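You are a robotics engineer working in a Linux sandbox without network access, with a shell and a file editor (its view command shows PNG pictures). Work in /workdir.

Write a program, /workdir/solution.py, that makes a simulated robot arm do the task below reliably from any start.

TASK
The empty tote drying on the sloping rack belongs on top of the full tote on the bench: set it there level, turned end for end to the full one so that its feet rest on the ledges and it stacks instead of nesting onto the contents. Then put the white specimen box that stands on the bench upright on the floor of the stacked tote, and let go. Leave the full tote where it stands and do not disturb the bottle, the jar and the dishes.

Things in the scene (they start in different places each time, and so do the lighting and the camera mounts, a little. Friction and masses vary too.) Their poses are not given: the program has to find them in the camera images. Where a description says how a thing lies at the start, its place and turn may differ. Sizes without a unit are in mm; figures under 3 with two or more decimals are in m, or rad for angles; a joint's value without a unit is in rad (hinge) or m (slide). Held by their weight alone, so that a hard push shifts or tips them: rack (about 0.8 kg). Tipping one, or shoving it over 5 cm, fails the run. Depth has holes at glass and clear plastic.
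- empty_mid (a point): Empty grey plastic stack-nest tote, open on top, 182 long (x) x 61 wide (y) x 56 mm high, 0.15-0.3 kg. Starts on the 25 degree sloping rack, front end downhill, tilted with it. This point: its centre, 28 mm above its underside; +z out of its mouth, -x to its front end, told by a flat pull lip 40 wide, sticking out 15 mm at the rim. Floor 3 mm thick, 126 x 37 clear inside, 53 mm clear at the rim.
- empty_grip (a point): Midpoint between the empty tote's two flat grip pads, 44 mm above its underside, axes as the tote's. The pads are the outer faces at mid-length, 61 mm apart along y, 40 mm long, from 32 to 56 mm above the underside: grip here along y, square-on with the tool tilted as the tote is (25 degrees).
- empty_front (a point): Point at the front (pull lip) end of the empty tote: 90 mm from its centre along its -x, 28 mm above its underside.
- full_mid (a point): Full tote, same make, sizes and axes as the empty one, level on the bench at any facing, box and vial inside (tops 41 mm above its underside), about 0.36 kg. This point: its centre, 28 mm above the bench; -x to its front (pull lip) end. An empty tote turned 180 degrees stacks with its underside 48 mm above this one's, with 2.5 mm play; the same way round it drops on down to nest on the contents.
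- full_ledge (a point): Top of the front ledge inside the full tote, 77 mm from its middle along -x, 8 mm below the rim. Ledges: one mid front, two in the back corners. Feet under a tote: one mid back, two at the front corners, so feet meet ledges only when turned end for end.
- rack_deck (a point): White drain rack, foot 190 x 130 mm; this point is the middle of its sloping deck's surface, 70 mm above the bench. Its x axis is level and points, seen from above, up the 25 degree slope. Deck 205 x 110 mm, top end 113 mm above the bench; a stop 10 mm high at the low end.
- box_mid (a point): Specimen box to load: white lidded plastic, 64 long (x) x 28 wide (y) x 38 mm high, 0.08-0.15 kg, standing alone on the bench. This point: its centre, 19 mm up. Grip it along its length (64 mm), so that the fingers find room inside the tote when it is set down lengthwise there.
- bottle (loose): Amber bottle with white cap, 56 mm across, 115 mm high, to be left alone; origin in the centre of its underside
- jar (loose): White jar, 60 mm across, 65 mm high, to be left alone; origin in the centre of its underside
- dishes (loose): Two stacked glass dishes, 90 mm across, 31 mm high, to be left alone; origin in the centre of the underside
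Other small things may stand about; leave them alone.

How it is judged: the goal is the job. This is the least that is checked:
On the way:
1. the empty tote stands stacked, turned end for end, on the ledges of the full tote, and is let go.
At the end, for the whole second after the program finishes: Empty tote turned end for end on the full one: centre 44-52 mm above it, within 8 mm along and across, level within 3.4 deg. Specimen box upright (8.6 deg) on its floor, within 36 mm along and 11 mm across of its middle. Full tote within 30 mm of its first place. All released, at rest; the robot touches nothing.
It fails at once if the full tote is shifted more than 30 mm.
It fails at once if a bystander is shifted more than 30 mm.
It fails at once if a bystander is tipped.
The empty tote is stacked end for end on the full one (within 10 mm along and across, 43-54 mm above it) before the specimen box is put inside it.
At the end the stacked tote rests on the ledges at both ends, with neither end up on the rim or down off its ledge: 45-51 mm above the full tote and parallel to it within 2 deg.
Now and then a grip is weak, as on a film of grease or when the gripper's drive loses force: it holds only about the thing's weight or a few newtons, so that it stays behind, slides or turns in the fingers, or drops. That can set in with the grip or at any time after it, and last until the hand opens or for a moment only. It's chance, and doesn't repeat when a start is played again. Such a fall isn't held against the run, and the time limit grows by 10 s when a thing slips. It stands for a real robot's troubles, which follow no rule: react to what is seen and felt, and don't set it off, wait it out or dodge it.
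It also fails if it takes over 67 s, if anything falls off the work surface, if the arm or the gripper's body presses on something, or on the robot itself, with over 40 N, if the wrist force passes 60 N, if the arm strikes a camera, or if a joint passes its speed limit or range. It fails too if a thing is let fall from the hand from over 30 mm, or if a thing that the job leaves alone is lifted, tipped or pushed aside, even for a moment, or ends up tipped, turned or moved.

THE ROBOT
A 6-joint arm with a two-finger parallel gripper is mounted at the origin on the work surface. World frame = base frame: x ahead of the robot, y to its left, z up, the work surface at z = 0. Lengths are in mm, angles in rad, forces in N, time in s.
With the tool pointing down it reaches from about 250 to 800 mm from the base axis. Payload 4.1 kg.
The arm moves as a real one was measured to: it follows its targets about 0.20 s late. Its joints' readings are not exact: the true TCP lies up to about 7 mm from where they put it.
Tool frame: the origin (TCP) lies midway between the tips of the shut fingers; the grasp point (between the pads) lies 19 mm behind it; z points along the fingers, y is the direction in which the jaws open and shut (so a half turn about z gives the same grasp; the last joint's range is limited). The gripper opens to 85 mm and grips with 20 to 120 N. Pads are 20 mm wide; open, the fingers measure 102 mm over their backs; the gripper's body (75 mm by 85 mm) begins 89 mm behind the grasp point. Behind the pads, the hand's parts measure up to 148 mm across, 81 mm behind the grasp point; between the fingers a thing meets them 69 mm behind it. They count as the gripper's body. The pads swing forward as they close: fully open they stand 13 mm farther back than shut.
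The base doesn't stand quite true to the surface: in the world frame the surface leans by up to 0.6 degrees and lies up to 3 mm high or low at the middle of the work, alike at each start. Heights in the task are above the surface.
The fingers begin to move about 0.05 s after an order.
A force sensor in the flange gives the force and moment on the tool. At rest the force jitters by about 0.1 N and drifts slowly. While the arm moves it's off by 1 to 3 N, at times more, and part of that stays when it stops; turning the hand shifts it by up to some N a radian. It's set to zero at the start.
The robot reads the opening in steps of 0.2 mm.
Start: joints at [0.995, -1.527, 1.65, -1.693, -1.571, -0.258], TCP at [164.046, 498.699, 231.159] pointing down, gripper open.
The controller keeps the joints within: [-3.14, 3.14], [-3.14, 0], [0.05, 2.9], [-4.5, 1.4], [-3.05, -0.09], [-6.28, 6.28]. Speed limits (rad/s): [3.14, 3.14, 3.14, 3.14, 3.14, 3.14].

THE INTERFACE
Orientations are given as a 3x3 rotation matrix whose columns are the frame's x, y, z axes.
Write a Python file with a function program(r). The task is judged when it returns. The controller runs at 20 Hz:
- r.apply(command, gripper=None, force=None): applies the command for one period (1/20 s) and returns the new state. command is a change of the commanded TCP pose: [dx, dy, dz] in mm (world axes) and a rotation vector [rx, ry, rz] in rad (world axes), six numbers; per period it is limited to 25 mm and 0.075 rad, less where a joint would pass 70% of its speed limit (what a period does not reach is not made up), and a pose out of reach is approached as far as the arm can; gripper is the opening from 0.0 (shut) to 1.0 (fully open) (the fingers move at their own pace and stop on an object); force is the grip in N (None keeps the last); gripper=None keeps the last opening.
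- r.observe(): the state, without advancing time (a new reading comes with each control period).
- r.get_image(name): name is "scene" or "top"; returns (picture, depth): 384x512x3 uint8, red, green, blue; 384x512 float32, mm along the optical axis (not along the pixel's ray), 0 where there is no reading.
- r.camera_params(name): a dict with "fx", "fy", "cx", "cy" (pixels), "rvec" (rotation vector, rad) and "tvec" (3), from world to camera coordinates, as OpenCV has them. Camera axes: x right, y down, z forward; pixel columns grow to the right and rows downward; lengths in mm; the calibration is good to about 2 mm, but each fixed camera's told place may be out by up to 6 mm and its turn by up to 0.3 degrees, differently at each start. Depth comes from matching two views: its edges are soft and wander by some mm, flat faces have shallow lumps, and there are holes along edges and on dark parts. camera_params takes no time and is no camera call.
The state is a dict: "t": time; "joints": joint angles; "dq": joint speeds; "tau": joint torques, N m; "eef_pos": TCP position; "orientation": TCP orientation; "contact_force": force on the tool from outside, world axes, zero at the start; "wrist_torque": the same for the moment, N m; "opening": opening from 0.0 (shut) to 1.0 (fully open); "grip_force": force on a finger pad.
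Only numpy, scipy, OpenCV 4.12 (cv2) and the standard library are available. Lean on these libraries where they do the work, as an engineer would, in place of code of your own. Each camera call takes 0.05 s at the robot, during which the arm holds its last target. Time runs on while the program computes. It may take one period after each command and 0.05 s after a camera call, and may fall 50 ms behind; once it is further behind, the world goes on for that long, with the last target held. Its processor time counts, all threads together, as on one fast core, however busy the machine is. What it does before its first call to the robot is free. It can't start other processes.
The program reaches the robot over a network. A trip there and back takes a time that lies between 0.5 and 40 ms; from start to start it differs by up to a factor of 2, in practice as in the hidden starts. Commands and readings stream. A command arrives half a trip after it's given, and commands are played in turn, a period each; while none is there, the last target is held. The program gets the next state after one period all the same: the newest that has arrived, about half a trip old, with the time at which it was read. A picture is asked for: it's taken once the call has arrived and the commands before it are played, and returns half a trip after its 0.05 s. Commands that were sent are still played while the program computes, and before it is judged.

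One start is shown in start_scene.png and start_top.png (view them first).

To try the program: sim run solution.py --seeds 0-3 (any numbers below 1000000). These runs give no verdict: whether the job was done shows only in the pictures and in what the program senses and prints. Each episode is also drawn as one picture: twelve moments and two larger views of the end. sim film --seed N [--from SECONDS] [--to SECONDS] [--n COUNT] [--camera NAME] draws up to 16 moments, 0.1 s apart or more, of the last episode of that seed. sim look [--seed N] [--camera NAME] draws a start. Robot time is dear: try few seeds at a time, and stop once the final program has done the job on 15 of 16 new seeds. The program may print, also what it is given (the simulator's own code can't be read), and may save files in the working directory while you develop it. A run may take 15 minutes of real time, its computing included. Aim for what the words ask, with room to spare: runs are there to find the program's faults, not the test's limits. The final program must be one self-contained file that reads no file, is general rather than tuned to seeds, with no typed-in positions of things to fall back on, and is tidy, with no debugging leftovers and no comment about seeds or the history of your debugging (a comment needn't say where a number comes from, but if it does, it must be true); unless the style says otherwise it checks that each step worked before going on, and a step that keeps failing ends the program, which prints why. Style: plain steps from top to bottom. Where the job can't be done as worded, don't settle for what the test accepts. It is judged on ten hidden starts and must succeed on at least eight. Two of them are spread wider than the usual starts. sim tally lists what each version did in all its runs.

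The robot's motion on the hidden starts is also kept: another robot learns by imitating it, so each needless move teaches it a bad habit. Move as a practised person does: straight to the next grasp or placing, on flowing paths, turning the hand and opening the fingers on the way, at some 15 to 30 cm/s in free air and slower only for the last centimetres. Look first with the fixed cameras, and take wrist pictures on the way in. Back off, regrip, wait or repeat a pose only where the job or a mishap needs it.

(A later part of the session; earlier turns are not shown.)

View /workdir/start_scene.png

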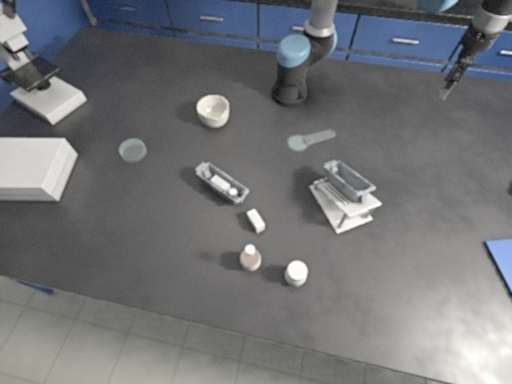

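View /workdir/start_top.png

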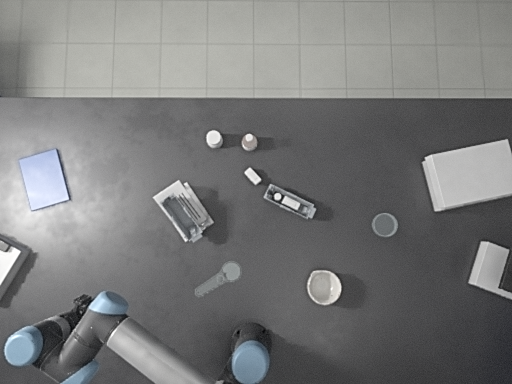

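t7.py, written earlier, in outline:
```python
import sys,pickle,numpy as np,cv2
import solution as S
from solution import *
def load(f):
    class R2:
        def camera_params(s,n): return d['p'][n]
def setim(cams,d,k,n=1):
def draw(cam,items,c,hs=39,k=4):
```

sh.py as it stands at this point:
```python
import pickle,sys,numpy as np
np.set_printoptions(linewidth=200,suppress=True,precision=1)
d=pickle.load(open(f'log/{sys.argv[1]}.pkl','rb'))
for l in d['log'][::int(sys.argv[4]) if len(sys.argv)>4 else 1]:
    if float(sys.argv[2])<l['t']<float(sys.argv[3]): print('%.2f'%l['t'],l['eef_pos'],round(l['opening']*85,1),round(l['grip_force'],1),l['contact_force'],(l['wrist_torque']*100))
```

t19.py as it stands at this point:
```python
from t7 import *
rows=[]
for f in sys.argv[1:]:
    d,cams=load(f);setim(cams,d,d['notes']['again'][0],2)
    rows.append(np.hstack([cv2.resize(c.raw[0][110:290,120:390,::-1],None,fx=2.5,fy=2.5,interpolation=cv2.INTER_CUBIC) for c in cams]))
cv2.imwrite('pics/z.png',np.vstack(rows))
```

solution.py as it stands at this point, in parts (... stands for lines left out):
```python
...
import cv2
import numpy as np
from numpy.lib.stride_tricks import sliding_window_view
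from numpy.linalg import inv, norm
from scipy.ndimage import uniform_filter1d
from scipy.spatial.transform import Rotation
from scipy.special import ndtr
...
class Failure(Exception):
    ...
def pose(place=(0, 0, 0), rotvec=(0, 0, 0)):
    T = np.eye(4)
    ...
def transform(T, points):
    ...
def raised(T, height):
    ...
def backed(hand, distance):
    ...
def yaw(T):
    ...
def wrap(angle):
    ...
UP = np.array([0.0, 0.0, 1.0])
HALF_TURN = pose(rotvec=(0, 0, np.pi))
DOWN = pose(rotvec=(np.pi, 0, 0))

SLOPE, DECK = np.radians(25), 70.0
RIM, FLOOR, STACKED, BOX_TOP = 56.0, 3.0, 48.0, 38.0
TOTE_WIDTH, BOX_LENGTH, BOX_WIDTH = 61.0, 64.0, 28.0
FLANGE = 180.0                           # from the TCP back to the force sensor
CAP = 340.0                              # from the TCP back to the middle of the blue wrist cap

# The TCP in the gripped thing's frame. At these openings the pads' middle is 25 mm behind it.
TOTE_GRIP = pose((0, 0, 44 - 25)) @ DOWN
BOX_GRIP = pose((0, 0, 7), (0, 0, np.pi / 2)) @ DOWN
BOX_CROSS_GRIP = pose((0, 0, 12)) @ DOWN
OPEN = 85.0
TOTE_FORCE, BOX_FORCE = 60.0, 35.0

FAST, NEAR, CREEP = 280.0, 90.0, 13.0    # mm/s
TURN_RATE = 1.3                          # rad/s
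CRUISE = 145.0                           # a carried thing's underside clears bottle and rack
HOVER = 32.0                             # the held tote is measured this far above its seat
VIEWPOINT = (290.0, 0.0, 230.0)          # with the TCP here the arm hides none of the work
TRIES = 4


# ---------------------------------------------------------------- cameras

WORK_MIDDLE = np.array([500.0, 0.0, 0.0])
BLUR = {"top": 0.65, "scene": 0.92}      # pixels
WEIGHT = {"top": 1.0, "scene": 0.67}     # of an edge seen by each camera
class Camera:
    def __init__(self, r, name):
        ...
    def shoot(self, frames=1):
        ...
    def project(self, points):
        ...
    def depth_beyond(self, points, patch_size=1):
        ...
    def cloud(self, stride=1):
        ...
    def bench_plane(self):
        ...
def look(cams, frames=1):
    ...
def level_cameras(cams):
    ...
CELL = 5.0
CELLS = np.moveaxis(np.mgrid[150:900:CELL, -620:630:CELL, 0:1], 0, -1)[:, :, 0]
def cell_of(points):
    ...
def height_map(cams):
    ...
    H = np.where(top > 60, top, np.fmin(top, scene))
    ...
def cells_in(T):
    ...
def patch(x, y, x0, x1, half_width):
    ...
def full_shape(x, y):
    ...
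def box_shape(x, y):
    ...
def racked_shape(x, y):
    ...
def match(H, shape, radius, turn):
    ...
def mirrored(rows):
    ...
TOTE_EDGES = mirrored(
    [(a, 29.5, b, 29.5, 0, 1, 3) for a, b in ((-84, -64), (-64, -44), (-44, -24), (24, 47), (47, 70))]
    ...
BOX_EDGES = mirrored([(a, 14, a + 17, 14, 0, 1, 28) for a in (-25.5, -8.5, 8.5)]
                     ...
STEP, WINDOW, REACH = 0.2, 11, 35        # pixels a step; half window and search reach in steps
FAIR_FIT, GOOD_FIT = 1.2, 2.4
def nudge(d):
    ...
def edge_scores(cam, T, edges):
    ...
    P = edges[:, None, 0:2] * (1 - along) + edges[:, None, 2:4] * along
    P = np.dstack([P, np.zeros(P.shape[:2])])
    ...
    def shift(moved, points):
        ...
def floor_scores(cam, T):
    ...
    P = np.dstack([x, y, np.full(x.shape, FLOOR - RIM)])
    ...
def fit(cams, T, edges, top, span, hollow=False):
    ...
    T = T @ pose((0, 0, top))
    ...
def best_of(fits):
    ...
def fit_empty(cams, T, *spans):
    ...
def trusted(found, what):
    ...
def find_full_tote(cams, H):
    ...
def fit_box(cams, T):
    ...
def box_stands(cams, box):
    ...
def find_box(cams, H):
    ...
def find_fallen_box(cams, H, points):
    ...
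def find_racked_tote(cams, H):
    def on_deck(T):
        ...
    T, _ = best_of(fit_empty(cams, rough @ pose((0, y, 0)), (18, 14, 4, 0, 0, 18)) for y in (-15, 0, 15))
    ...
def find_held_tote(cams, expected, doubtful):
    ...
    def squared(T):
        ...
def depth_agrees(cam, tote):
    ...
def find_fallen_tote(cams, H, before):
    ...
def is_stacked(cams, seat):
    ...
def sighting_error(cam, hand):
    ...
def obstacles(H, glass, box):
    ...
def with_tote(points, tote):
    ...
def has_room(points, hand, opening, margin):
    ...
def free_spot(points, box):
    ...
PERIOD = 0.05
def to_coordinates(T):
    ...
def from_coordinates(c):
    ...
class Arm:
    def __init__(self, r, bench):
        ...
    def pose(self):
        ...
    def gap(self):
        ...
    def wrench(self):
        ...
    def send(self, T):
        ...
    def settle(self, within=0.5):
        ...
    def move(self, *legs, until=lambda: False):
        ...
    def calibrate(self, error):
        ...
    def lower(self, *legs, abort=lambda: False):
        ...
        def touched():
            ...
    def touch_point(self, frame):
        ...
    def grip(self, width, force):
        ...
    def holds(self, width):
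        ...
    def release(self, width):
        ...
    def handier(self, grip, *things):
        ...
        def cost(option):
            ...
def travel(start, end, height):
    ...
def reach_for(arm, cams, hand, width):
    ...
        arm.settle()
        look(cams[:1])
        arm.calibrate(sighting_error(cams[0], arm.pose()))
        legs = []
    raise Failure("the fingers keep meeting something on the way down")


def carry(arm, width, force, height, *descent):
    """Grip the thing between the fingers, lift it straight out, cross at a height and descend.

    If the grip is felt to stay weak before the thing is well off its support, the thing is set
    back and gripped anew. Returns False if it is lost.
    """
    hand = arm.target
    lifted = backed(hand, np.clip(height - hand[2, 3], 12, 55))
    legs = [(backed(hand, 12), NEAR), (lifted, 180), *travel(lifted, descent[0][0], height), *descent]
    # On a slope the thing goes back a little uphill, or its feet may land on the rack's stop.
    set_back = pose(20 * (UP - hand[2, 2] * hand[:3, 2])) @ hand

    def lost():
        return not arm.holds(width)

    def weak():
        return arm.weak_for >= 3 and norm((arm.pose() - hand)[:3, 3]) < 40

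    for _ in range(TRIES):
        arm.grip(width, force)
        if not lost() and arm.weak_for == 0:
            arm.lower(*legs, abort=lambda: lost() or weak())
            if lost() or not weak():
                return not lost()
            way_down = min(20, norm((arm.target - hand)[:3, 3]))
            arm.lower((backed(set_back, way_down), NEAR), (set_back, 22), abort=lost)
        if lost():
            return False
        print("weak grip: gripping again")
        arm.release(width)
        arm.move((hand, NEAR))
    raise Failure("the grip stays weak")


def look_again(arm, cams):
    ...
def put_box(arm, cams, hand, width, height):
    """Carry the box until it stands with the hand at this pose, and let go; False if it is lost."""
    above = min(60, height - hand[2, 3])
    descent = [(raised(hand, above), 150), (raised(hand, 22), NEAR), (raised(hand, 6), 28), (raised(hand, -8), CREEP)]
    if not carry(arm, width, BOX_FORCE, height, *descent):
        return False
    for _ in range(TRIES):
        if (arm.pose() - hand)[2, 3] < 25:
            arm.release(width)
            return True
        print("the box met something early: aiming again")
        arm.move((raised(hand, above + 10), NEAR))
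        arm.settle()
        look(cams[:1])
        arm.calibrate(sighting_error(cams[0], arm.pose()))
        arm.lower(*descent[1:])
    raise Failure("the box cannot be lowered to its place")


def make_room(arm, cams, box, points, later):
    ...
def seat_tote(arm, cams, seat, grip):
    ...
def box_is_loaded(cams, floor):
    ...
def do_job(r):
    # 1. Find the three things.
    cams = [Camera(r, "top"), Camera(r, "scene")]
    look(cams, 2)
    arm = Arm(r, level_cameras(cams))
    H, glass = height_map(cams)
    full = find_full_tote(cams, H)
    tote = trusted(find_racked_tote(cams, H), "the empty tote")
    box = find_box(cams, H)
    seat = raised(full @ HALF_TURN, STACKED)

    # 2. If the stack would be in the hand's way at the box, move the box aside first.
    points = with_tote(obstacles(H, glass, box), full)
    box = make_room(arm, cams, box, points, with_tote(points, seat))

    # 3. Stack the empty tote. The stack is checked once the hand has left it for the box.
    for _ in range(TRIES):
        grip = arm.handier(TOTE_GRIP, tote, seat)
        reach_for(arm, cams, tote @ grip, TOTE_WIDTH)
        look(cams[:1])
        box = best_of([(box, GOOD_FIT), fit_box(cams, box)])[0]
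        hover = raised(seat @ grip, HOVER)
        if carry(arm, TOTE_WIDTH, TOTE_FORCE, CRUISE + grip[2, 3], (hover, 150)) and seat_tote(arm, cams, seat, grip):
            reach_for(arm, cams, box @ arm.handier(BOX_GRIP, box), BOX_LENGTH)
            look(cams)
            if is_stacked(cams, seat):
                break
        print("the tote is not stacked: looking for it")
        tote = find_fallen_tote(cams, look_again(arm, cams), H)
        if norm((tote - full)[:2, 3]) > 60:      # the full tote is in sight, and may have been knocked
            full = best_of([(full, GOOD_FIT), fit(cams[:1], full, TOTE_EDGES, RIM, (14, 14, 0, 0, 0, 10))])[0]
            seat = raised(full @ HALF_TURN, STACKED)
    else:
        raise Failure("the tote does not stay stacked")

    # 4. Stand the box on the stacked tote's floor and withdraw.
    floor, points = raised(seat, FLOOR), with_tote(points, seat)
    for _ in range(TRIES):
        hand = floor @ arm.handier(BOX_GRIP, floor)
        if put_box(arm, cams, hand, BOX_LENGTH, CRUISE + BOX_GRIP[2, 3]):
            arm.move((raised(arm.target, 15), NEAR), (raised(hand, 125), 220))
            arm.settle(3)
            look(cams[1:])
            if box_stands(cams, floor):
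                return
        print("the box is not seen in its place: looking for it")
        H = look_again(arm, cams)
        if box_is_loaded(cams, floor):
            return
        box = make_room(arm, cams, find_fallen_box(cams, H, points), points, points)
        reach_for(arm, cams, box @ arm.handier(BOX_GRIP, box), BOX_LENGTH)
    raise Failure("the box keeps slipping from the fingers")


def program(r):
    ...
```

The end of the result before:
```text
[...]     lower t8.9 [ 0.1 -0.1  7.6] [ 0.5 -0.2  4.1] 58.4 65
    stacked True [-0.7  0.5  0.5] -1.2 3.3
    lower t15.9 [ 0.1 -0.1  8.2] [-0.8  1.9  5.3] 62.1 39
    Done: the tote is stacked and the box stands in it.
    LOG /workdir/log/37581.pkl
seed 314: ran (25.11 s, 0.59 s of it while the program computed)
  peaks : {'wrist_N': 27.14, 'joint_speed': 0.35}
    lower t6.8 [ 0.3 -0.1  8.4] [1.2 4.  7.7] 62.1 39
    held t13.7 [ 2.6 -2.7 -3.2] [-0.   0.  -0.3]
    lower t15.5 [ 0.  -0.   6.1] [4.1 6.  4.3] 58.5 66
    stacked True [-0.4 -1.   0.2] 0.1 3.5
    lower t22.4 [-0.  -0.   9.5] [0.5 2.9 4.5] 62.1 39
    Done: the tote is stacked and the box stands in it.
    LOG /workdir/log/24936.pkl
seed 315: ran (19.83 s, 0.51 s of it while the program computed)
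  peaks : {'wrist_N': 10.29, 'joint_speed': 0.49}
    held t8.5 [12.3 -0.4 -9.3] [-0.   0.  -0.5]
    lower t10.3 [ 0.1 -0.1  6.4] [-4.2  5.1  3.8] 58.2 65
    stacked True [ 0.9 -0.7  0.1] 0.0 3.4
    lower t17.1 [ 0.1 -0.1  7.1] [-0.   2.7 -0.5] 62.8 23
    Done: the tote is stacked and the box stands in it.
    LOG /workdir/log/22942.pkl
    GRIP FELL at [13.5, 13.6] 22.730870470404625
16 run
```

```bash
cd /workdir; cat > ends.py <<'E'
import sys,glob,os,cv2,numpy as np,re,pickle
from t7 import *
txt=open(sys.argv[1]).read() if os.path.exists(sys.argv[1]) else ''
t=[]
for sd,f in zip(range(int(sys.argv[2]),999999),sys.argv[3:]):
    im=cv2.imread(max(glob.glob(f'pics/film_*_{sd}.png'),key=os.path.getmtime))[675:,600:]
    d,cams=load(f);u,v=(cams[1].project(transform(d['notes']['full'],[0,0,60]))*600/512).astype(int)
    c=cv2.resize(im[v-50:v+50,u-50:u+50],None,fx=4,fy=4,interpolation=cv2.INTER_CUBIC);cv2.putText(c,str(sd),(4,20),0,.7,(0,255,255));t.append(c)
cv2.imwrite('pics/z.png',np.vstack([np.hstack(t[i:i+4]) for i in range(0,len(t),4)]))
E
python3 ends.py x 300 7616 32327 33541 46748 10241 48627 13451 2873 28667 49605 13013 25607 53084 37581 24936 22942; python3 sh.py 32327 3.9 6 ; sim film --seed 301 --from 4 --to 6.2 --n 12
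```

View /workdir/pics/z.png

```text
3.95 [454.6 211.8  89.6] 59.2 43.3 [3.6 1.9 9. ] [-14.5 -49.6 -30.5]
4.00 [454.8 211.9  89.9] 58.5 64.2 [1.3 2.1 7.5] [-12.3  10.6 -14.1]
4.05 [454.8 211.8  89.8] 58.5 64.2 [1.1 2.  7.8] [ -8.7  13.8 -11. ]
4.10 [454.8 211.9  89.9] 58.5 64.2 [1.  1.8 7.8] [ -9.   13.5 -10.1]
4.15 [454.8 211.9  89.8] 58.5 64.2 [1.  1.8 7.9] [ -7.4  13.9 -10.9]
4.20 [454.8 211.8  89.8] 58.5 64.2 [1.  1.9 8. ] [ -9.2  15.4 -10.3]
4.25 [454.8 211.8  89.9] 58.5 64.2 [1.9 2.5 6.5] [ -8.6  -3.7 -16.8]
4.30 [454.7 211.8  89.8] 58.4 63.8 [3.8 4.1 2.5] [-15.2 -32.5 -19.6]
4.35 [454.3 211.7  89.9] 58.4 64.3 [ 3.6  4.1 -0.9] [-45.1   7.5 -18. ]
4.40 [453.9 211.3  90.4] 58.4 64.6 [ 2.5  4.4 -2.4] [-50.5  35.4 -11.3]
4.45 [453.3 210.8  91.7] 58.4 64.2 [ 2.3  3.8 -3.3] [-77.8  55.1  -9.7]
4.50 [452.5 209.9  93.9] 59.9 20.9 [ 2.   3.4 -1.9] [-73.4  50.3 -11. ]
4.55 [451.6 208.6  97.4] 59.9 18.6 [ 3.4  3.2 -2.1] [-59.6  41.8  -9. ]
4.60 [450.4 207.  102. ] 59.9 15.1 [ 2.2  3.  -2.4] [-65.4  42.5  -7.8]
4.65 [449.  204.9 107.6] 59.9 12.9 [ 1.8  3.6 -1.1] [-60.6  50.2  -6.3]
4.70 [447.6 203.  113.8] 59.9 11.1 [ 0.9  3.3 -1.3] [-55.1  53.8  -4.4]
4.75 [446.6 201.4 118.8] 59.6 13.4 [ 2.1  3.  -1.1] [-60.1  48.1  -8.3]
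4.80 [445.9 200.5 122. ] 57.2 33.5 [-2.8 -0.8  5.9] [-90.5 109.    7.2]
4.85 [445.6 200.2 123.6] 54.3 64.4 [ 0.6  3.7 -2.3] [-92.5  66.5 -10. ]
4.90 [445.5 200.3 124. ] 54.3 63.7 [ 1.3  3.8 -2.5] [-89.8  68.1 -10.2]
4.95 [445.5 200.4 123.8] 54.3 63.7 [ 1.4  3.2 -2.6] [-89.5  66.8  -9.1]
5.00 [445.6 200.4 123.5] 54.3 63.7 [ 1.6  3.8 -2.6] [-74.7  52.7  -9.1]
5.05 [445.6 200.4 123.1] 59.1 10.3 [ 0.9  3.3 -2.6] [-89.8  68.   -8. ]
5.10 [445.7 200.5 122.9] 66.4 0.0 [1.5 3.1 0.2] [-61.9  43.9 -11.3]
5.15 [445.8 200.5 122.8] 74.0 0.0 [ 1.1  2.6 -0.1] [-61.6  44.8  -8.4]
5.20 [445.9 200.5 122.7] 77.9 0.0 [ 1.4  2.9 -0.3] [-60.9  44.3  -9.3]
5.25 [445.8 200.5 122.6] 78.1 0.0 [ 1.6  2.3 -0.4] [-61.   44.3  -9.7]
5.30 [445.9 200.5 122.4] 78.1 0.0 [ 2.   2.7 -0.3] [-61.7  44.9 -10.5]
5.35 [446.  200.6 122.1] 78.1 0.0 [1.3 2.7 0.1] [-60.8  44.9 -10.9]
5.40 [446.2 200.9 121.3] 78.1 0.0 [1.9 3.  0.5] [-61.   46.  -12.5]
5.45 [446.6 201.3 120. ] 78.1 0.0 [1.  2.9 0.8] [-60.9  43.7  -9.3]
5.50 [447.1 202.  118.1] 78.1 0.0 [1.3 1.9 0.1] [-61.4  43.5  -7. ]
5.55 [447.8 202.9 115.6] 78.1 0.0 [ 0.8  3.1 -0.1] [-60.6  43.7  -9.2]
5.60 [448.6 203.9 112.5] 78.1 0.0 [ 0.5  3.  -0.1] [-61.2  44.1  -6.4]
5.65 [449.4 205.  108.9] 78.1 0.0 [1.6 2.8 0.2] [-60.6  45.3  -7.8]
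5.70 [450.3 206.3 105.4] 78.1 0.0 [1.1 2.7 0.5] [-60.4  43.8  -6.6]
5.75 [451.2 207.5 101.8] 78.1 0.0 [ 2.6  2.2 -1.1] [-62.3  44.3 -10.6]
5.80 [452.  208.5  98.6] 78.1 0.0 [ 1.8  2.1 -0.6] [-59.8  44.7 -10.1]
5.85 [452.6 209.5  95.7] 78.1 0.0 [ 1.6  2.5 -0.1] [-60.9  45.5  -8. ]
5.90 [453.1 210.2  93.5] 78.1 0.0 [ 1.4  3.2 -0.7] [-62.5  43.3  -8.7]
5.95 [453.5 210.8  91.9] 78.1 0.0 [ 1.9  3.4 -0.9] [-61.9  44.4 -12.1]
picture: /workdir/pics/part_4_301.png
```

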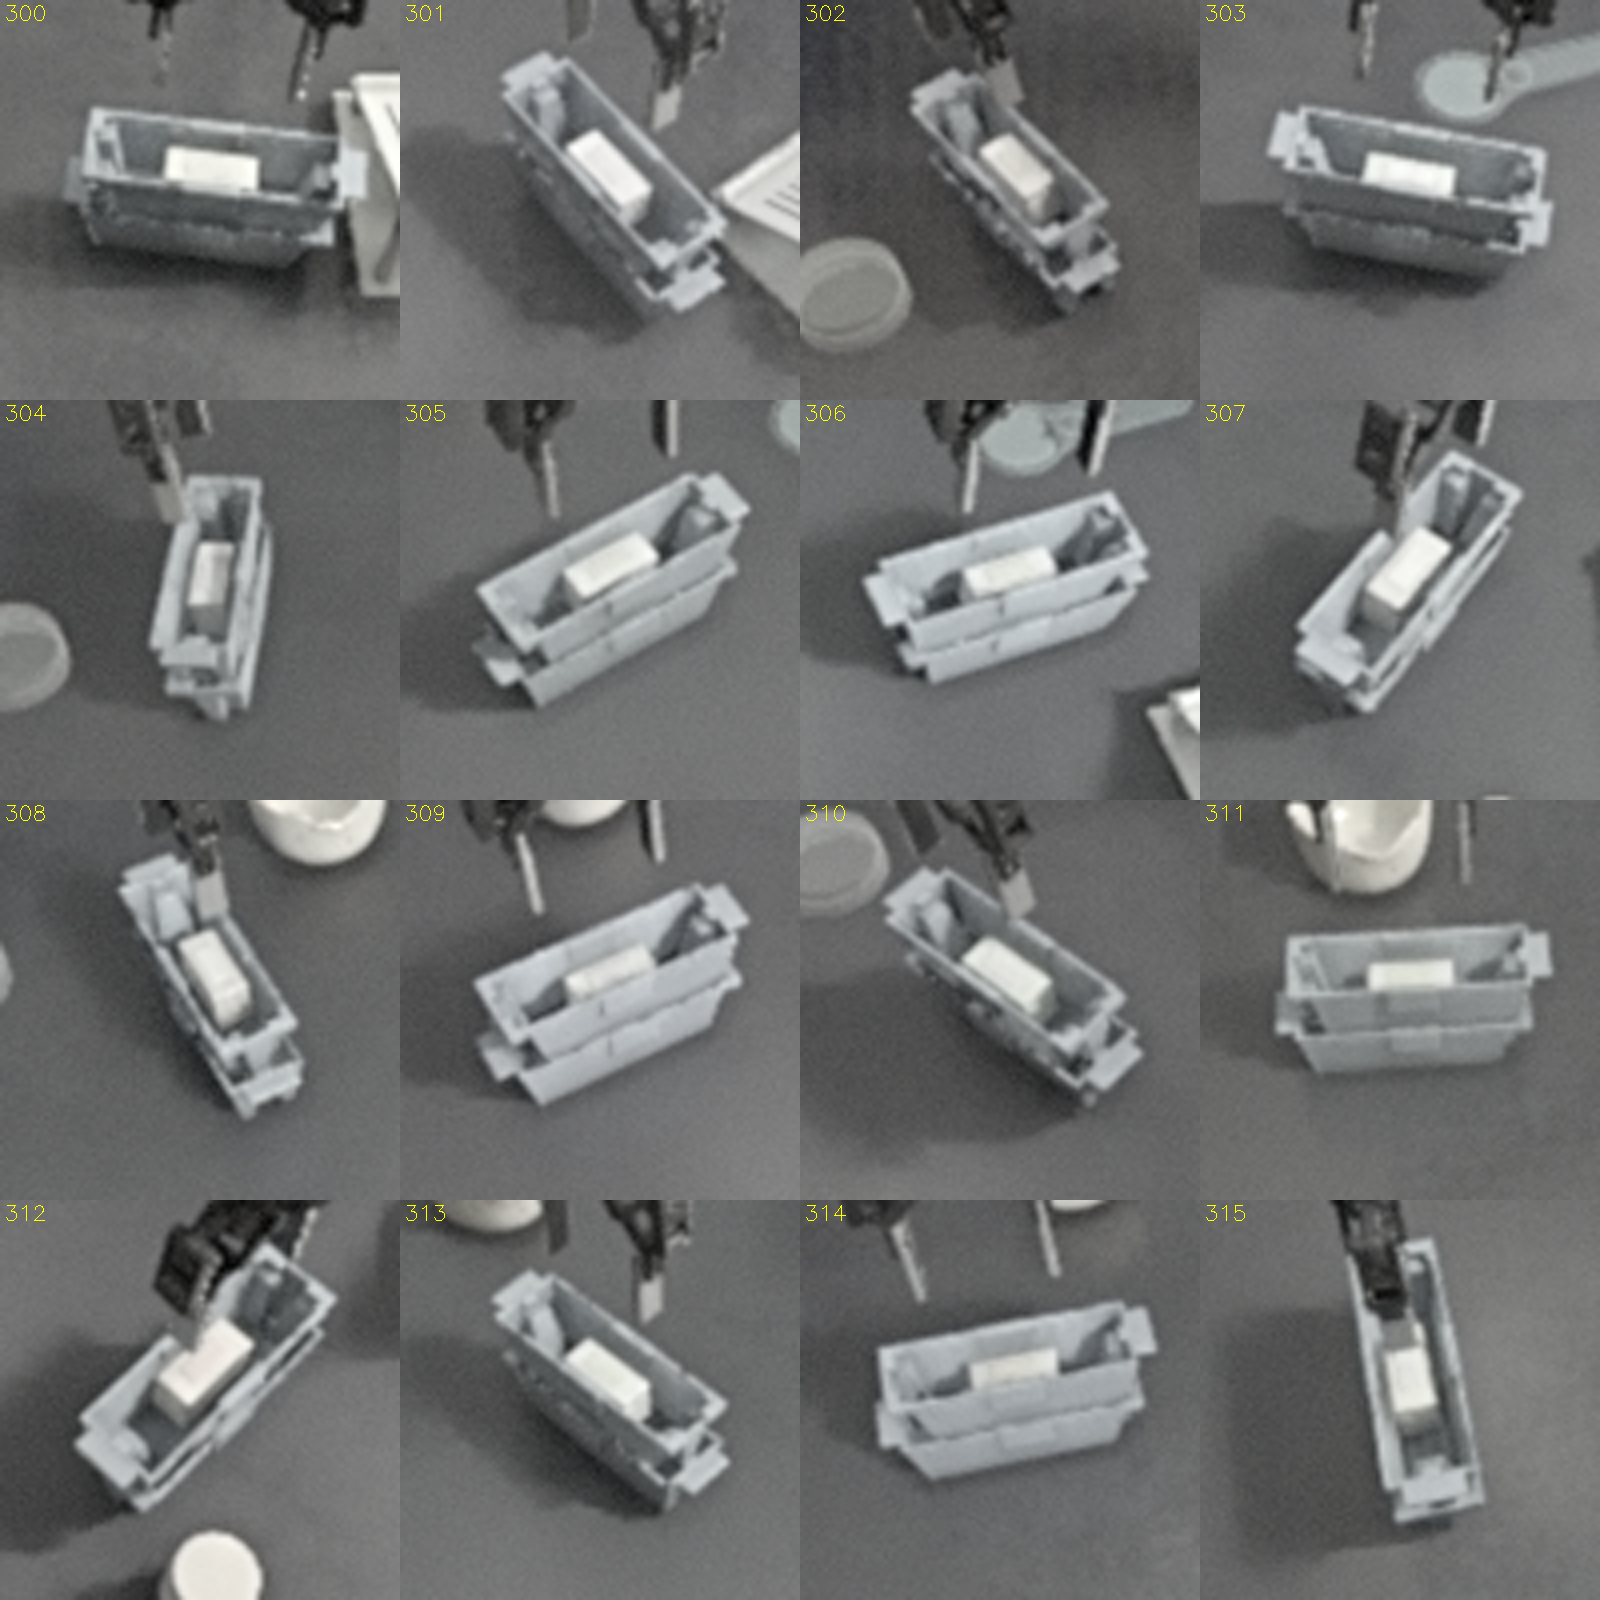

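```bash
cd /workdir; python3 - <<'E'
s=open('solution.py').read()
def rep(a,b):
    global s
    assert s.count(a)==1,a
    s=s.replace(a,b)
rep('''(set_back, 22), abort=lost)
''','''(set_back, 22), abort=lost)
            confirm_touch(arm, set_back, width)
''')
rep('''def carry(arm''','''def confirm_touch(arm, hand, width):
    """A touch well short of the hand's goal may be only a jolt in the fingers: feel for it again."""
    if arm.holds(width) and norm((arm.pose() - hand)[:3, 3]) > 10:
        arm.lower((backed(hand, -4), 18), abort=lambda: not arm.holds(width))


def carry(arm''')
rep('''        if (arm.pose() - hand)[2, 3] < 25:
''','''        confirm_touch(arm, hand, width)
        if not arm.holds(width):
            return False
        if (arm.pose() - hand)[2, 3] < 25:
''')
rep("arm.move((raised(arm.target, 15), NEAR), (raised(hand, 125), 220))","arm.move((raised(arm.target, 15), NEAR), (raised(hand, 85), 220), (pose((-45, 0, 125)) @ hand, 220))")
rep("# The TCP in the gripped thing's frame. At these openings the pads' middle is 25 mm behind it.","# The TCP in the gripped thing's frame. On the tote, the pads' middle is about 25 mm behind it.")
rep("# with the TCP here the arm hides none of the work","# with the TCP here the arm is out of the cameras' way")
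open('solution.py','w').write(s)
E
cat solution.py; awk 'length>120' solution.py; python3 -m pyflakes solution.py
```

```text
"""Stack the empty tote end for end on the full one, then stand the specimen box in it.

Poses are 4x4 matrices in the bench frame (the world frame levelled to the bench), in mm.
A thing's own frame lies in the middle of its underside, with the axes given in the task.
"""
import cv2
import numpy as np
from numpy.lib.stride_tricks import sliding_window_view
from numpy.linalg import inv, norm
from scipy.ndimage import uniform_filter1d
from scipy.spatial.transform import Rotation
from scipy.special import ndtr

cv2.setNumThreads(1)


class Failure(Exception):
    """A step that could not be made to work."""


# ---------------------------------------------------------------- poses and sizes

def pose(place=(0, 0, 0), rotvec=(0, 0, 0)):
    T = np.eye(4)
    T[:3, :3] = Rotation.from_rotvec(rotvec).as_matrix()
    T[:3, 3] = place
    return T


def transform(T, points):
    return np.asarray(points, float) @ T[:3, :3].T + T[:3, 3]


def raised(T, height):
    return pose((0, 0, height)) @ T


def backed(hand, distance):
    return hand @ pose((0, 0, -distance))


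def yaw(T):
    return np.arctan2(T[1, 0], T[0, 0])


def wrap(angle):
    return (angle + np.pi) % (2 * np.pi) - np.pi


UP = np.array([0.0, 0.0, 1.0])
HALF_TURN = pose(rotvec=(0, 0, np.pi))
DOWN = pose(rotvec=(np.pi, 0, 0))

SLOPE, DECK = np.radians(25), 70.0
RIM, FLOOR, STACKED, BOX_TOP = 56.0, 3.0, 48.0, 38.0
TOTE_WIDTH, BOX_LENGTH, BOX_WIDTH = 61.0, 64.0, 28.0
FLANGE = 180.0                           # from the TCP back to the force sensor
CAP = 340.0                              # from the TCP back to the middle of the blue wrist cap

# The TCP in the gripped thing's frame. On the tote, the pads' middle is about 25 mm behind it.
TOTE_GRIP = pose((0, 0, 44 - 25)) @ DOWN
BOX_GRIP = pose((0, 0, 7), (0, 0, np.pi / 2)) @ DOWN
BOX_CROSS_GRIP = pose((0, 0, 12)) @ DOWN
OPEN = 85.0
TOTE_FORCE, BOX_FORCE = 60.0, 35.0

FAST, NEAR, CREEP = 280.0, 90.0, 13.0    # mm/s
TURN_RATE = 1.3                          # rad/s
CRUISE = 145.0                           # a carried thing's underside clears bottle and rack
HOVER = 32.0                             # the held tote is measured this far above its seat
VIEWPOINT = (290.0, 0.0, 230.0)          # with the TCP here the arm is out of the cameras' way
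TRIES = 4


# ---------------------------------------------------------------- cameras

WORK_MIDDLE = np.array([500.0, 0.0, 0.0])
BLUR = {"top": 0.65, "scene": 0.92}      # pixels
WEIGHT = {"top": 1.0, "scene": 0.67}     # of an edge seen by each camera


class Camera:
    def __init__(self, r, name):
        p = r.camera_params(name)
        self.r, self.name = r, name
        self.focal, self.centre = np.array([p["fx"], p["fy"]]), np.array([p["cx"], p["cy"]])
        self.R = Rotation.from_rotvec(p["rvec"]).as_matrix()
        self.origin = -self.R.T @ p["tvec"]
        self.depth_scale = 1.0
        v, u = np.mgrid[:384, :512]
        self.rays = np.dstack([(np.dstack([u, v]) - self.centre) / self.focal, np.ones(u.shape)])

    def shoot(self, frames=1):
        """Keep the mean depth and colour, and the brightness with sharpening and gamma undone."""
        pictures, depths = zip(*[self.r.get_image(self.name) for _ in range(frames)])
        depth = np.sum(depths, 0) / np.count_nonzero(depths, 0).clip(1)
        self.depth = (self.depth_scale * depth).astype(np.float32)
        self.colour = np.mean(pictures, 0, np.float32)
        grey = soft = cv2.cvtColor(self.colour, cv2.COLOR_RGB2GRAY)
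        for _ in range(5):
            soft = (grey + cv2.GaussianBlur(soft, (0, 0), 1.2)) / 2
        self.light = 200 * cv2.pow(soft / 200, 2.2)

    def project(self, points):
        local = (points - self.origin) @ self.R.T
        return local[..., :2] / local[..., 2:] * self.focal + self.centre

    def depth_beyond(self, points, patch_size=1):
        """How much farther than each of a 2-D array of points the nearest reading round it lies."""
        nearest = cv2.erode(np.where(self.depth > 0, self.depth, 1e4), np.ones((patch_size, patch_size)))
        seen = cv2.remap(nearest, self.project(points).astype(np.float32), None, cv2.INTER_NEAREST)
        return seen - (points - self.origin) @ self.R[2]

    def cloud(self, stride=1):
        depth = self.depth[::stride, ::stride]
        return (self.rays[::stride, ::stride] * depth[..., None])[depth > 0] @ self.R + self.origin

    def bench_plane(self):
        """The bench's normal, and the camera's height above it."""
        P = self.cloud(3) - WORK_MIDDLE
        P = P[(abs(P) < [350, 500, 30]).all(1)]
        A, keep = np.c_[P[:, :2], np.ones(len(P))], slice(None)
        for _ in range(4):
            a, b, c = plane = np.linalg.lstsq(A[keep], P[keep, 2], rcond=None)[0]
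            error = P[:, 2] - A @ plane
            keep = abs(error) < 2.5 * error[keep].std()
        normal = np.array([-a, -b, 1]) / norm([a, b, 1])
        return normal, (self.origin - WORK_MIDDLE - c * UP) @ normal


def look(cams, frames=1):
    for cam in cams:
        cam.shoot(frames)


def level_cameras(cams):
    """Correct the cameras so that each sees the bench at z = 0; return the bench frame."""
    planes = [cam.bench_plane() for cam in cams]
    lean = np.cross(UP, np.mean([normal for normal, _ in planes], 0))
    bench = pose(WORK_MIDDLE, lean) @ pose(-WORK_MIDDLE)
    for cam, (normal, height) in zip(cams, planes):
        cam.R = cam.R @ Rotation.from_rotvec(np.cross(UP, normal)).as_matrix()
        cam.origin = transform(inv(bench), cam.origin)
        # The height error is shared between the camera's place and the scale of its depth.
        cam.origin[2] += 0.4 * (height - cam.origin[2])
        cam.depth_scale = cam.origin[2] / height
        cam.depth *= cam.depth_scale
    return bench


# ---------------------------------------------------------------- rough poses from a height map

CELL = 5.0
CELLS = np.moveaxis(np.mgrid[150:900:CELL, -620:630:CELL, 0:1], 0, -1)[:, :, 0]


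def cell_of(points):
    return np.round((points - CELLS[0, 0])[:, :2] / CELL).astype(int)


def height_map(cams):
    """Heights of the bench's cells, and where the top camera has no reading (glass)."""
    maps = []
    for cam in cams:
        P = cam.cloud()
        ij = cell_of(P)
        keep = ((ij >= 0) & (ij < CELLS.shape[:2])).all(1) & (P[:, 2] < 200)
        H = np.full(CELLS.shape[:2], -1e3)
        np.maximum.at(H, tuple(ij[keep].T), P[keep, 2])
        H = np.where(H > -1e3, H, cv2.dilate(H, np.ones((3, 3))))
        maps.append(np.where(H > -1e3, H, np.nan))
    top, scene = maps
    H = np.where(top > 60, top, np.fmin(top, scene))
    return np.nan_to_num(H).clip(0).astype(np.float32), np.isnan(top)


def cells_in(T):
    """The cells' x and y in the frame of T."""
    return np.moveaxis(transform(inv(T), CELLS + T[2, 3] * UP), -1, 0)[:2]


def patch(x, y, x0, x1, half_width):
    return (x > x0) & (x < x1) & (abs(y) < half_width)


# Each shape gives a thing's heights as the soft depth shows them, and the area to compare.
def full_shape(x, y):
    return 36.0 * patch(x, y, -97, 97, 30), patch(x, y, -110, 110, 44)


def box_shape(x, y):
    return 35.0 * patch(x, y, -32, 32, 14), patch(x, y, -46, 46, 28)


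def racked_shape(x, y):
    tote = patch(x, y, -105, 70, 30)
    deck = (DECK + np.tan(SLOPE) * x) * (tote | patch(x, y, -90, 93, 55))
    return deck + tote * np.where(patch(x, y, -75, 55, 18), 12, 36), patch(x, y, -95, 90, 38)


def match(H, shape, radius, turn):
    """The place and turn at which a shape fits the height map best."""
    u, v = np.mgrid[-radius:radius + 1:CELL, -radius:radius + 1:CELL]
    found = []
    for a in np.arange(0, turn, np.radians(10)):
        h, w = shape(u * np.cos(a) + v * np.sin(a), v * np.cos(a) - u * np.sin(a))
        h, w = cv2.GaussianBlur(h, (0, 0), 0.8), w / w.sum()
        error = cv2.filter2D(H * H, -1, w) - 2 * cv2.filter2D(H, -1, w * h) + (w * h * h).sum()
        found.append((error.min(), error.argmin(), a))
    _, cell, a = min(found)
    return pose(CELLS.reshape(-1, 3)[cell], (0, 0, a))


# ---------------------------------------------------------------- exact poses from edges

def mirrored(rows):
    edges = np.array(rows, float)
    return np.vstack([edges, edges * [1, -1, 1, -1, 1, -1, 1]])


# Pieces of a top face's outline: x0, y0, x1, y1, outward x and y, width of the face behind it.
TOTE_EDGES = mirrored(
    [(a, 29.5, b, 29.5, 0, 1, 3) for a, b in ((-84, -64), (-64, -44), (-44, -24), (24, 47), (47, 70))]
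    + [(-17, 30.5, 0, 30.5, 0, 1, 5.5), (0, 30.5, 17, 30.5, 0, 1, 5.5), (72, 29.5, 86, 29.5, 0, 1, 5),
       (91, 0, 91, 8, 1, 0, 3), (91, 13, 91, 24, 1, 0, 7),
       (-106, 0, -106, 8, -1, 0, 18), (-106, 8, -106, 15, -1, 0, 18), (-102, 20, -96, 20, 0, 1, 40)])
BOX_EDGES = mirrored([(a, 14, a + 17, 14, 0, 1, 28) for a in (-25.5, -8.5, 8.5)]
                     + [(32, 0, 32, 9, 1, 0, 64), (-32, 0, -32, 9, -1, 0, 64)])
STEP, WINDOW, REACH = 0.2, 11, 35        # pixels a step; half window and search reach in steps
FAIR_FIT, GOOD_FIT = 1.2, 2.4


def nudge(d):
    """A small change of pose: mm along and hundredths of a radian about each axis."""
    return pose(d[:3], d[3:] / 100)


def edge_scores(cam, T, edges):
    """For each visible edge: its score at each sideways step, and its steps per nudge of T."""
    along = np.linspace(0.06, 0.94, 8)[:, None]
    P = edges[:, None, 0:2] * (1 - along) + edges[:, None, 2:4] * along
    P = np.dstack([P, np.zeros(P.shape[:2])])
    middle = P.mean(1)
    pixels, middle_pixels = cam.project(transform(T, P)), cam.project(transform(T, middle))
    normal = (pixels[:, -1] - pixels[:, 0])[:, ::-1] * [1, -1]
    normal /= norm(normal, axis=1, keepdims=True)

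    def shift(moved, points):
        return ((cam.project(transform(moved, points)) - middle_pixels) * normal).sum(1)

    scale = shift(T, middle + np.c_[edges[:, 4:6], np.zeros(len(edges))])
    normal *= np.sign(scale)[:, None]
    width, thin = edges[:, 6:] * abs(scale)[:, None], edges[:, 6:] < 10
    d = np.arange(-REACH - WINDOW, REACH + WINDOW + 1) * STEP - thin * width / 2
    samples = (pixels[:, :, None] + (d[..., None] * normal[:, None])[:, None]).astype(np.float32)
    profile = cv2.remap(cam.light, samples.reshape(-1, d.shape[1], 2), None, cv2.INTER_CUBIC)
    seen = sliding_window_view(profile.reshape(len(edges), 8, -1).mean(1), 2 * WINDOW + 1, axis=1)

    # Explain each window as three blurred bands: outside, the top face, and inside.
    d = d[:, REACH:-REACH]
    outside, inside = ndtr(d / BLUR[cam.name]), ndtr((-d - width) / BLUR[cam.name])
    bands = np.stack([outside, 1 - outside - inside, inside], 1)
    levels = seen @ np.linalg.pinv(bands, 1e-3)
    misfit = ((seen - levels @ bands) ** 2).mean(-1)
    scores = WEIGHT[cam.name] * np.log((seen.var(-1) + 10) / (misfit + 10)).clip(0)
    scores *= levels[..., 1] > np.maximum(levels[..., 0], levels[..., 2] * thin)

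    visible = (cam.depth_beyond(transform(T, P), 5) < -45).mean(1) < 0.3
    rates = np.stack([shift(T @ nudge(e), middle) for e in np.eye(6)], 1) / STEP
    return scores[visible], rates[visible]


def floor_scores(cam, T):
    """The same for the height of four parts of an empty tote's floor; T is the frame of its rim."""
    x, y = np.mgrid[-54:54:3.0, -11:11:9j].reshape(2, 4, -1)
    P = np.dstack([x, y, np.full(x.shape, FLOOR - RIM)])
    ray = transform(inv(T), cam.origin) - P
    mouth = P - ray * P[..., 2:] / ray[..., 2:]
    height = cam.depth_beyond(transform(T, P)) * ray[..., 2] / (ray @ T[:3, :3].T @ cam.R[2])
    usable = (abs(mouth[..., :2]) < [76, 19]).all(-1) & (abs(height) < 20)
    parts = np.flatnonzero(usable.sum(1) >= 15)
    heights = np.array([np.median(height[k, usable[k]]) for k in parts]).reshape(-1, 1)
    steps_per_mm = 1.5
    scores = 6.7 / (1 + ((np.arange(-REACH, REACH + 1) / steps_per_mm - heights) / 5) ** 2)
    rates = np.array([(0, 0, 1, 0, -x[k].mean() / 100, 0) for k in parts]).reshape(-1, 6)
    return scores, rates * steps_per_mm


def fit(cams, T, edges, top, span, hollow=False):
    """The pose within a span of nudges of T that fits the pictures best, and its mean score."""
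    T = T @ pose((0, 0, top))
    tables = [edge_scores(cam, T, edges) for cam in cams]
    if hollow:
        tables.append(floor_scores(cams[-1], T))
    scores, rates = (np.vstack(part) for part in zip(*tables))
    if len(scores) < 4:
        return T @ pose((0, 0, -top)), 0.0
    fine = 5
    scores = cv2.resize(scores, None, fx=fine, fy=1, interpolation=cv2.INTER_CUBIC)
    span, rows = np.array(span, float)[:, None], np.arange(len(scores))[:, None]
    random = np.random.default_rng(0)
    tries = random.uniform(-1, 1, (6, 2500)) * span
    for generation in range(9):
        steps = (rates @ tries + REACH + 0.5).clip(0, 2 * REACH)
        total = scores[rows, (steps * fine).astype(int)].sum(0)
        best = tries[:, np.argsort(-total)[:20]]
        scatter = random.normal(size=(6, 300)) * 2 * 0.68 ** generation
        tries = np.c_[best, np.repeat(best, 15, 1) + scatter].clip(-span, span)
    return T @ nudge(best[:, 0]) @ pose((0, 0, -top)), total.max() / max(len(scores), 10)


def best_of(fits):
    return max(fits, key=lambda found: found[1])


def fit_empty(cams, T, *spans):
    for span in spans:
        T, score = fit(cams, T, TOTE_EDGES, RIM, span, hollow=True)
    return T, score


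def trusted(found, what):
    T, score = found
    if score < FAIR_FIT:
        raise Failure(f"cannot make out {what} (fit {score:.1f})")
    return T


def find_full_tote(cams, H):
    """Find the full tote and its front end, and shift the cameras until they agree on it."""
    rough = match(H, full_shape, 120, np.pi)
    full = trusted(best_of(fit(cams[:1], T @ pose((7, 0, 0)), TOTE_EDGES, RIM, (16, 16, 0, 0, 0, 12))
                           for T in (rough, rough @ HALF_TURN)), "the full tote")
    views = []
    for cam in cams:
        T, _ = fit([cam], full, TOTE_EDGES, RIM, (16, 16, 0, 0, 0, 3))
        views.append(fit([cam], T, TOTE_EDGES, RIM, (3, 3, 0, 0, 0, 2))[0])
    full = views[0].copy()
    full[:3, 3] = np.mean([T[:3, 3] for T in views], 0)
    for cam, T in zip(cams, views):
        cam.origin += full[:3, 3] - T[:3, 3]
    return full


def fit_box(cams, T):
    for span in (12, 12, 0, 0, 0, 16), (3, 3, 0, 0, 0, 6):
        T, score = fit(cams[:1], T, BOX_EDGES, BOX_TOP, span)
    return T, score


def box_stands(cams, box):
    """Does the scene camera see a top at the upright box's height in this place?"""
    x, y = np.mgrid[-12:13:3, -3:4:3]
    top = transform(box, np.dstack([x, y, np.full(x.shape, BOX_TOP)]))
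    return -9 < np.median(cams[1].depth_beyond(top)) < 6


def find_box(cams, H):
    return trusted(fit_box(cams, match(H, box_shape, 55, np.pi)), "the specimen box")


def find_fallen_box(cams, H, points):
    """The box on the bench, away from the known obstacle points."""
    known = np.zeros(H.shape, np.uint8)
    known[tuple(cell_of(points).clip(0, np.array(H.shape) - 1).T)] = 1
< truncated lines 366-477 >
...   spot = pose(shift) @ box
        if 350 < norm(spot[:2, 3]) < 720 and has_room(points, spot @ BOX_GRIP, OPEN, 20):
            return spot
    raise Failure("no free place on the bench for the specimen box")


# ---------------------------------------------------------------- arm

PERIOD = 0.05


def to_coordinates(T):
    """A hand pose as place, tilt from straight down (x, y) and turn about the vertical."""
    axis = -T[:3, 2]
    tilt = np.cross(UP, axis) / np.sinc(np.arccos(min(axis[2], 1)) / np.pi)
    return np.r_[T[:3, 3], tilt[:2], yaw(pose(rotvec=-tilt) @ T)]


def from_coordinates(c):
    return pose(c[:3], (c[3], c[4], 0)) @ pose(rotvec=(0, 0, c[5])) @ DOWN


class Arm:
    def __init__(self, r, bench):
        self.r, self.bench, self.state = r, bench, r.observe()
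        self.target = self.pose()
        self.opening, self.grip_force, self.jump = OPEN, TOTE_FORCE, np.zeros(6)
        self.weak_for, self.slipped = 0, False      # periods of weak grip; has this grip been weak?

    def pose(self):
        T = pose(self.state["eef_pos"])
        T[:3, :3] = self.state["orientation"]
        return inv(self.bench) @ T

    def gap(self):
        return OPEN * self.state["opening"]

    def wrench(self):
        return np.r_[self.state["contact_force"], 1000 * self.state["wrist_torque"]]

    def send(self, T):
        turn = Rotation.from_matrix(T[:3, :3] @ self.target[:3, :3].T).as_rotvec()
        command = np.array([T[:3, 3] - self.target[:3, 3], turn]) @ self.bench[:3, :3].T
        self.state = self.r.apply(command.ravel(), self.opening / OPEN, self.grip_force)
        self.target = T
        weak = self.opening == 0 and self.state["grip_force"] < 0.6 * self.grip_force
        self.weak_for = self.weak_for + 1 if weak else 0
        self.slipped |= weak

    def settle(self, within=0.5):
        for _ in range(10):
            if norm((self.pose() - self.target)[:3, 3]) < within and abs(self.state["dq"]).max() < 0.04 * within:
                break
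            self.send(self.target)

    def move(self, *legs, until=lambda: False):
        """Flow through (pose, speed) legs, rounding the corners. True if `until` cut it short."""
        knots = np.array([to_coordinates(T) for T in [self.target] + [T for T, _ in legs]])
        knots[:, 5] = np.unwrap(knots[:, 5])
        steps = np.diff(knots, axis=0)
        times = np.r_[0, np.cumsum(np.maximum(norm(steps[:, :3], axis=1) / [speed for _, speed in legs],
                                              norm(steps[:, 3:], axis=1) / TURN_RATE))]
        ticks = np.arange(-3, times[-1] / PERIOD + 4) * PERIOD
        path = np.array([np.interp(ticks, times, column) for column in knots.T]).T
        for width in (5, 3):
            path = uniform_filter1d(path, width, axis=0, mode="nearest")
        for c in path[1:]:
            self.send(from_coordinates(c))
            if until():
                return True
        return False

    def calibrate(self, error):
        """Take up a sighting error, so that the hand goes where the cameras see things."""
        self.bench = self.bench @ pose(-error)
        self.target = pose(error) @ self.target

    def lower(self, *legs, abort=lambda: False):
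        """Move, and stop on a jump of the upward force near the goal.

        Returns the hand's pose at the touch, or None. The jump of force and moment is kept.
        """
        recent = [self.wrench()]

        def touched():
            lag, way_left = (norm((self.pose() - T)[:3, 3]) for T in (self.target, legs[-1][0]))
            self.jump = self.wrench() - np.median(recent[-12:], 0)
            recent.append(self.wrench())
            return way_left < 70 and self.jump[2] > 3.7 + 0.15 * lag

        if not self.move(*legs, until=lambda: touched() or abort()) or abort():
            return None
        contact = self.pose()
        for height in 1.2, 0.8, 0.5:
            way_back = (contact - self.target)[:3, 3] + height * UP
            self.send(pose(way_back * min(1, 20 / norm(way_back))) @ self.target)
        return contact

    def touch_point(self, frame):
        """Where the last touch was in the x-y plane of a frame."""
        force, moment = self.jump.reshape(2, 3) @ frame[:3, :3]
        moment = moment + np.cross(transform(inv(frame) @ self.pose(), (0, 0, -FLANGE)), force)
        return np.array([-moment[1], moment[0]]) / force[2]

    def grip(self, width, force):
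        """Close gently on a thing of this width."""
        self.grip_force = force
        while self.opening > width - 8:
            self.opening -= 4.5
            self.send(self.target)
        self.opening = 0.0
        for _ in range(3):
            self.send(self.target)
        self.slipped = False

    def holds(self, width):
        return width - 12 < self.gap() < width + 4

    def release(self, width):
        self.opening = width + 17
        for _ in range(16):
            if self.gap() > width + 8:
                return
            self.send(self.target)
        raise Failure("the fingers do not open")

    def handier(self, grip, *things):
        """The grip or its half turn: whichever turns the wrist less on the way through the things."""
        def cost(option):
            T, wrist, turned = self.target, self.state["joints"][5], 0.0
            for goal in (thing @ option for thing in things):
                turn = wrap(to_coordinates(goal)[5] - to_coordinates(T)[5])
                wrist += np.arctan2(goal[1, 3], goal[0, 3]) - np.arctan2(T[1, 3], T[0, 3]) - turn
                T, turned = goal, turned + abs(turn) + 10 * (abs(wrist) > 5.8)
            return turned
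        return min(grip, grip @ HALF_TURN, key=cost)


# ---------------------------------------------------------------- steps

def travel(start, end, height):
    """Legs that rise from start, cross with the TCP at a height, and arrive over end."""
    a, b = to_coordinates(start), to_coordinates(end)
    b[5] = a[5] + wrap(b[5] - a[5])
    a[2], b[2] = max(a[2], height), max(b[2], height)
    midway = (a + b) / 2
    midway[3:5] = b[3:5]
    return [(from_coordinates(c), FAST) for c in (a, midway, b)]


def reach_for(arm, cams, hand, width):
    """Bring the open fingers down round a thing. If they meet it, aim again by the wrist cap."""
    arm.opening = min(width + 24, OPEN)
    above = backed(hand, 75)
    legs = travel(arm.target, above, 130)
    for _ in range(TRIES):
        if arm.lower(*legs, (above, FAST), (backed(hand, 42), 150), (hand, 70)) is None:
            arm.settle(1.5)
            return
        arm.move((above, NEAR))
        arm.settle()
        look(cams[:1])
        arm.calibrate(sighting_error(cams[0], arm.pose()))
        legs = []
    raise Failure("the fingers keep meeting something on the way down")


def confirm_touch(arm, hand, width):
    """A touch well short of the hand's goal may be only a jolt in the fingers: feel for it again."""
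    if arm.holds(width) and norm((arm.pose() - hand)[:3, 3]) > 10:
        arm.lower((backed(hand, -4), 18), abort=lambda: not arm.holds(width))


def carry(arm, width, force, height, *descent):
    """Grip the thing between the fingers, lift it straight out, cross at a height and descend.

    If the grip is felt to stay weak before the thing is well off its support, the thing is set
    back and gripped anew. Returns False if it is lost.
    """
    hand = arm.target
    lifted = backed(hand, np.clip(height - hand[2, 3], 12, 55))
    legs = [(backed(hand, 12), NEAR), (lifted, 180), *travel(lifted, descent[0][0], height), *descent]
    # On a slope the thing goes back a little uphill, or its feet may land on the rack's stop.
    set_back = pose(20 * (UP - hand[2, 2] * hand[:3, 2])) @ hand

    def lost():
        return not arm.holds(width)

    def weak():
        return arm.weak_for >= 3 and norm((arm.pose() - hand)[:3, 3]) < 40

    for _ in range(TRIES):
        arm.grip(width, force)
        if not lost() and arm.weak_for == 0:
            arm.lower(*legs, abort=lambda: lost() or weak())
            if lost() or not weak():
                return not lost()
            way_down = min(20, norm((arm.target - hand)[:3, 3]))
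            arm.lower((backed(set_back, way_down), NEAR), (set_back, 22), abort=lost)
            confirm_touch(arm, set_back, width)
        if lost():
            return False
        print("weak grip: gripping again")
        arm.release(width)
        arm.move((hand, NEAR))
    raise Failure("the grip stays weak")


def look_again(arm, cams):
    """After a mishap: take the open hand out of the way and map the bench anew."""
    viewpoint = from_coordinates([*VIEWPOINT, 0, 0, to_coordinates(arm.target)[5]])
    arm.opening = OPEN
    arm.move((raised(arm.target, max(10, 180 - arm.target[2, 3])), FAST), (viewpoint, FAST))
    arm.settle(3)
    look(cams, 2)
    return height_map(cams)[0]


def put_box(arm, cams, hand, width, height):
    """Carry the box until it stands with the hand at this pose, and let go; False if it is lost."""
    above = min(60, height - hand[2, 3])
    descent = [(raised(hand, above), 150), (raised(hand, 22), NEAR), (raised(hand, 6), 28), (raised(hand, -8), CREEP)]
    if not carry(arm, width, BOX_FORCE, height, *descent):
        return False
    for _ in range(TRIES):
        confirm_touch(arm, hand, width)
        if not arm.holds(width):
            return False
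        if (arm.pose() - hand)[2, 3] < 25:
            arm.release(width)
            return True
        print("the box met something early: aiming again")
        arm.move((raised(hand, above + 10), NEAR))
        arm.settle()
        look(cams[:1])
        arm.calibrate(sighting_error(cams[0], arm.pose()))
        arm.lower(*descent[1:])
    raise Failure("the box cannot be lowered to its place")


def make_room(arm, cams, box, points, later):
    """Move the box aside if the hand would have no room at it among the later obstacles."""
    for _ in range(TRIES):
        if has_room(later, box @ BOX_GRIP, OPEN, 6):
            return box
        spot = free_spot(later, box)
        if has_room(points, box @ BOX_GRIP, OPEN, 3) or not has_room(points, box @ BOX_CROSS_GRIP, 52, 0):
            grip, width = arm.handier(BOX_GRIP, box), BOX_LENGTH
        else:
            grip, width = arm.handier(BOX_CROSS_GRIP, box), BOX_WIDTH
        reach_for(arm, cams, box @ grip, width)
        moved = put_box(arm, cams, spot @ grip, width, grip[2, 3] + 26)
        box = spot if moved else find_fallen_box(cams, look_again(arm, cams), points)
    raise Failure("the specimen box cannot be moved clear")


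def seat_tote(arm, cams, seat, grip):
    """Line the held tote up by sight, lower it onto the ledges and let go; False if it is lost."""
    aim, catches = np.zeros(2), 0
    for attempt in range(2 * TRIES):
        arm.settle()
        look(cams)
        if not arm.holds(TOTE_WIDTH):
            return False
        tote = find_held_tote(cams, arm.pose() @ inv(grip), doubtful=arm.slipped or attempt > 0)
        arm.calibrate(sighting_error(cams[0], arm.pose()))
        grip = inv(tote) @ arm.pose()
        hand = seat @ pose((*aim, 0)) @ grip
        if abs(tote[2, 0]) < 0.08:      # a tote that hangs askew is levelled and measured again first
            contact = arm.lower((raised(hand, 17), 70), (raised(hand, 11), 30), (raised(hand, -7), CREEP))
            if not arm.holds(TOTE_WIDTH):
                return False
            # A tote that keeps catching is left on the rim, to be measured clear of the arm.
            catches += 1
            if contact is None or (contact - hand)[2, 3] < (4.5 if catches < TRIES else 12):
                arm.release(TOTE_WIDTH)
                return True
            print("a foot caught on the rim: moving away from it")
            aim = (aim - (arm.touch_point(seat) / (60, 12)).clip(-1.5, 1.5)).clip(-4, 4)
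        arm.move((raised(hand, 22), NEAR))
    raise Failure("the tote will not go down onto the ledges")


def box_is_loaded(cams, floor):
    """Does the box stand near the middle of the stacked tote's floor?"""
    box, score = best_of(fit_box(cams, floor @ pose((x, 0, 0))) for x in (-20, 0, 20))
    return score > GOOD_FIT and box_stands(cams, box) and abs((inv(floor) @ box)[0, 3]) < 33


def do_job(r):
    # 1. Find the three things.
    cams = [Camera(r, "top"), Camera(r, "scene")]
    look(cams, 2)
    arm = Arm(r, level_cameras(cams))
    H, glass = height_map(cams)
    full = find_full_tote(cams, H)
    tote = trusted(find_racked_tote(cams, H), "the empty tote")
    box = find_box(cams, H)
    seat = raised(full @ HALF_TURN, STACKED)

    # 2. If the stack would be in the hand's way at the box, move the box aside first.
    points = with_tote(obstacles(H, glass, box), full)
    box = make_room(arm, cams, box, points, with_tote(points, seat))

    # 3. Stack the empty tote. The stack is checked once the hand has left it for the box.
    for _ in range(TRIES):
        grip = arm.handier(TOTE_GRIP, tote, seat)
        reach_for(arm, cams, tote @ grip, TOTE_WIDTH)
        look(cams[:1])
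        box = best_of([(box, GOOD_FIT), fit_box(cams, box)])[0]
        hover = raised(seat @ grip, HOVER)
        if carry(arm, TOTE_WIDTH, TOTE_FORCE, CRUISE + grip[2, 3], (hover, 150)) and seat_tote(arm, cams, seat, grip):
            reach_for(arm, cams, box @ arm.handier(BOX_GRIP, box), BOX_LENGTH)
            look(cams)
            if is_stacked(cams, seat):
                break
        print("the tote is not stacked: looking for it")
        tote = find_fallen_tote(cams, look_again(arm, cams), H)
        if norm((tote - full)[:2, 3]) > 60:      # the full tote is in sight, and may have been knocked
            full = best_of([(full, GOOD_FIT), fit(cams[:1], full, TOTE_EDGES, RIM, (14, 14, 0, 0, 0, 10))])[0]
            seat = raised(full @ HALF_TURN, STACKED)
    else:
        raise Failure("the tote does not stay stacked")

    # 4. Stand the box on the stacked tote's floor and withdraw.
    floor, points = raised(seat, FLOOR), with_tote(points, seat)
    for _ in range(TRIES):
        hand = floor @ arm.handier(BOX_GRIP, floor)
        if put_box(arm, cams, hand, BOX_LENGTH, CRUISE + BOX_GRIP[2, 3]):
            arm.move((raised(arm.target, 15), NEAR), (raised(hand, 85), 220), (pose((-45, 0, 125)) @ hand, 220))
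            arm.settle(3)
            look(cams[1:])
            if box_stands(cams, floor):
                return
        print("the box is not seen in its place: looking for it")
        H = look_again(arm, cams)
        if box_is_loaded(cams, floor):
            return
        box = make_room(arm, cams, find_fallen_box(cams, H, points), points, points)
        reach_for(arm, cams, box @ arm.handier(BOX_GRIP, box), BOX_LENGTH)
    raise Failure("the box keeps slipping from the fingers")


def program(r):
    try:
        do_job(r)
        print("Done: the tote is stacked and the box stands in it.")
    except Failure as why:
        print("Stopped:", why)
```

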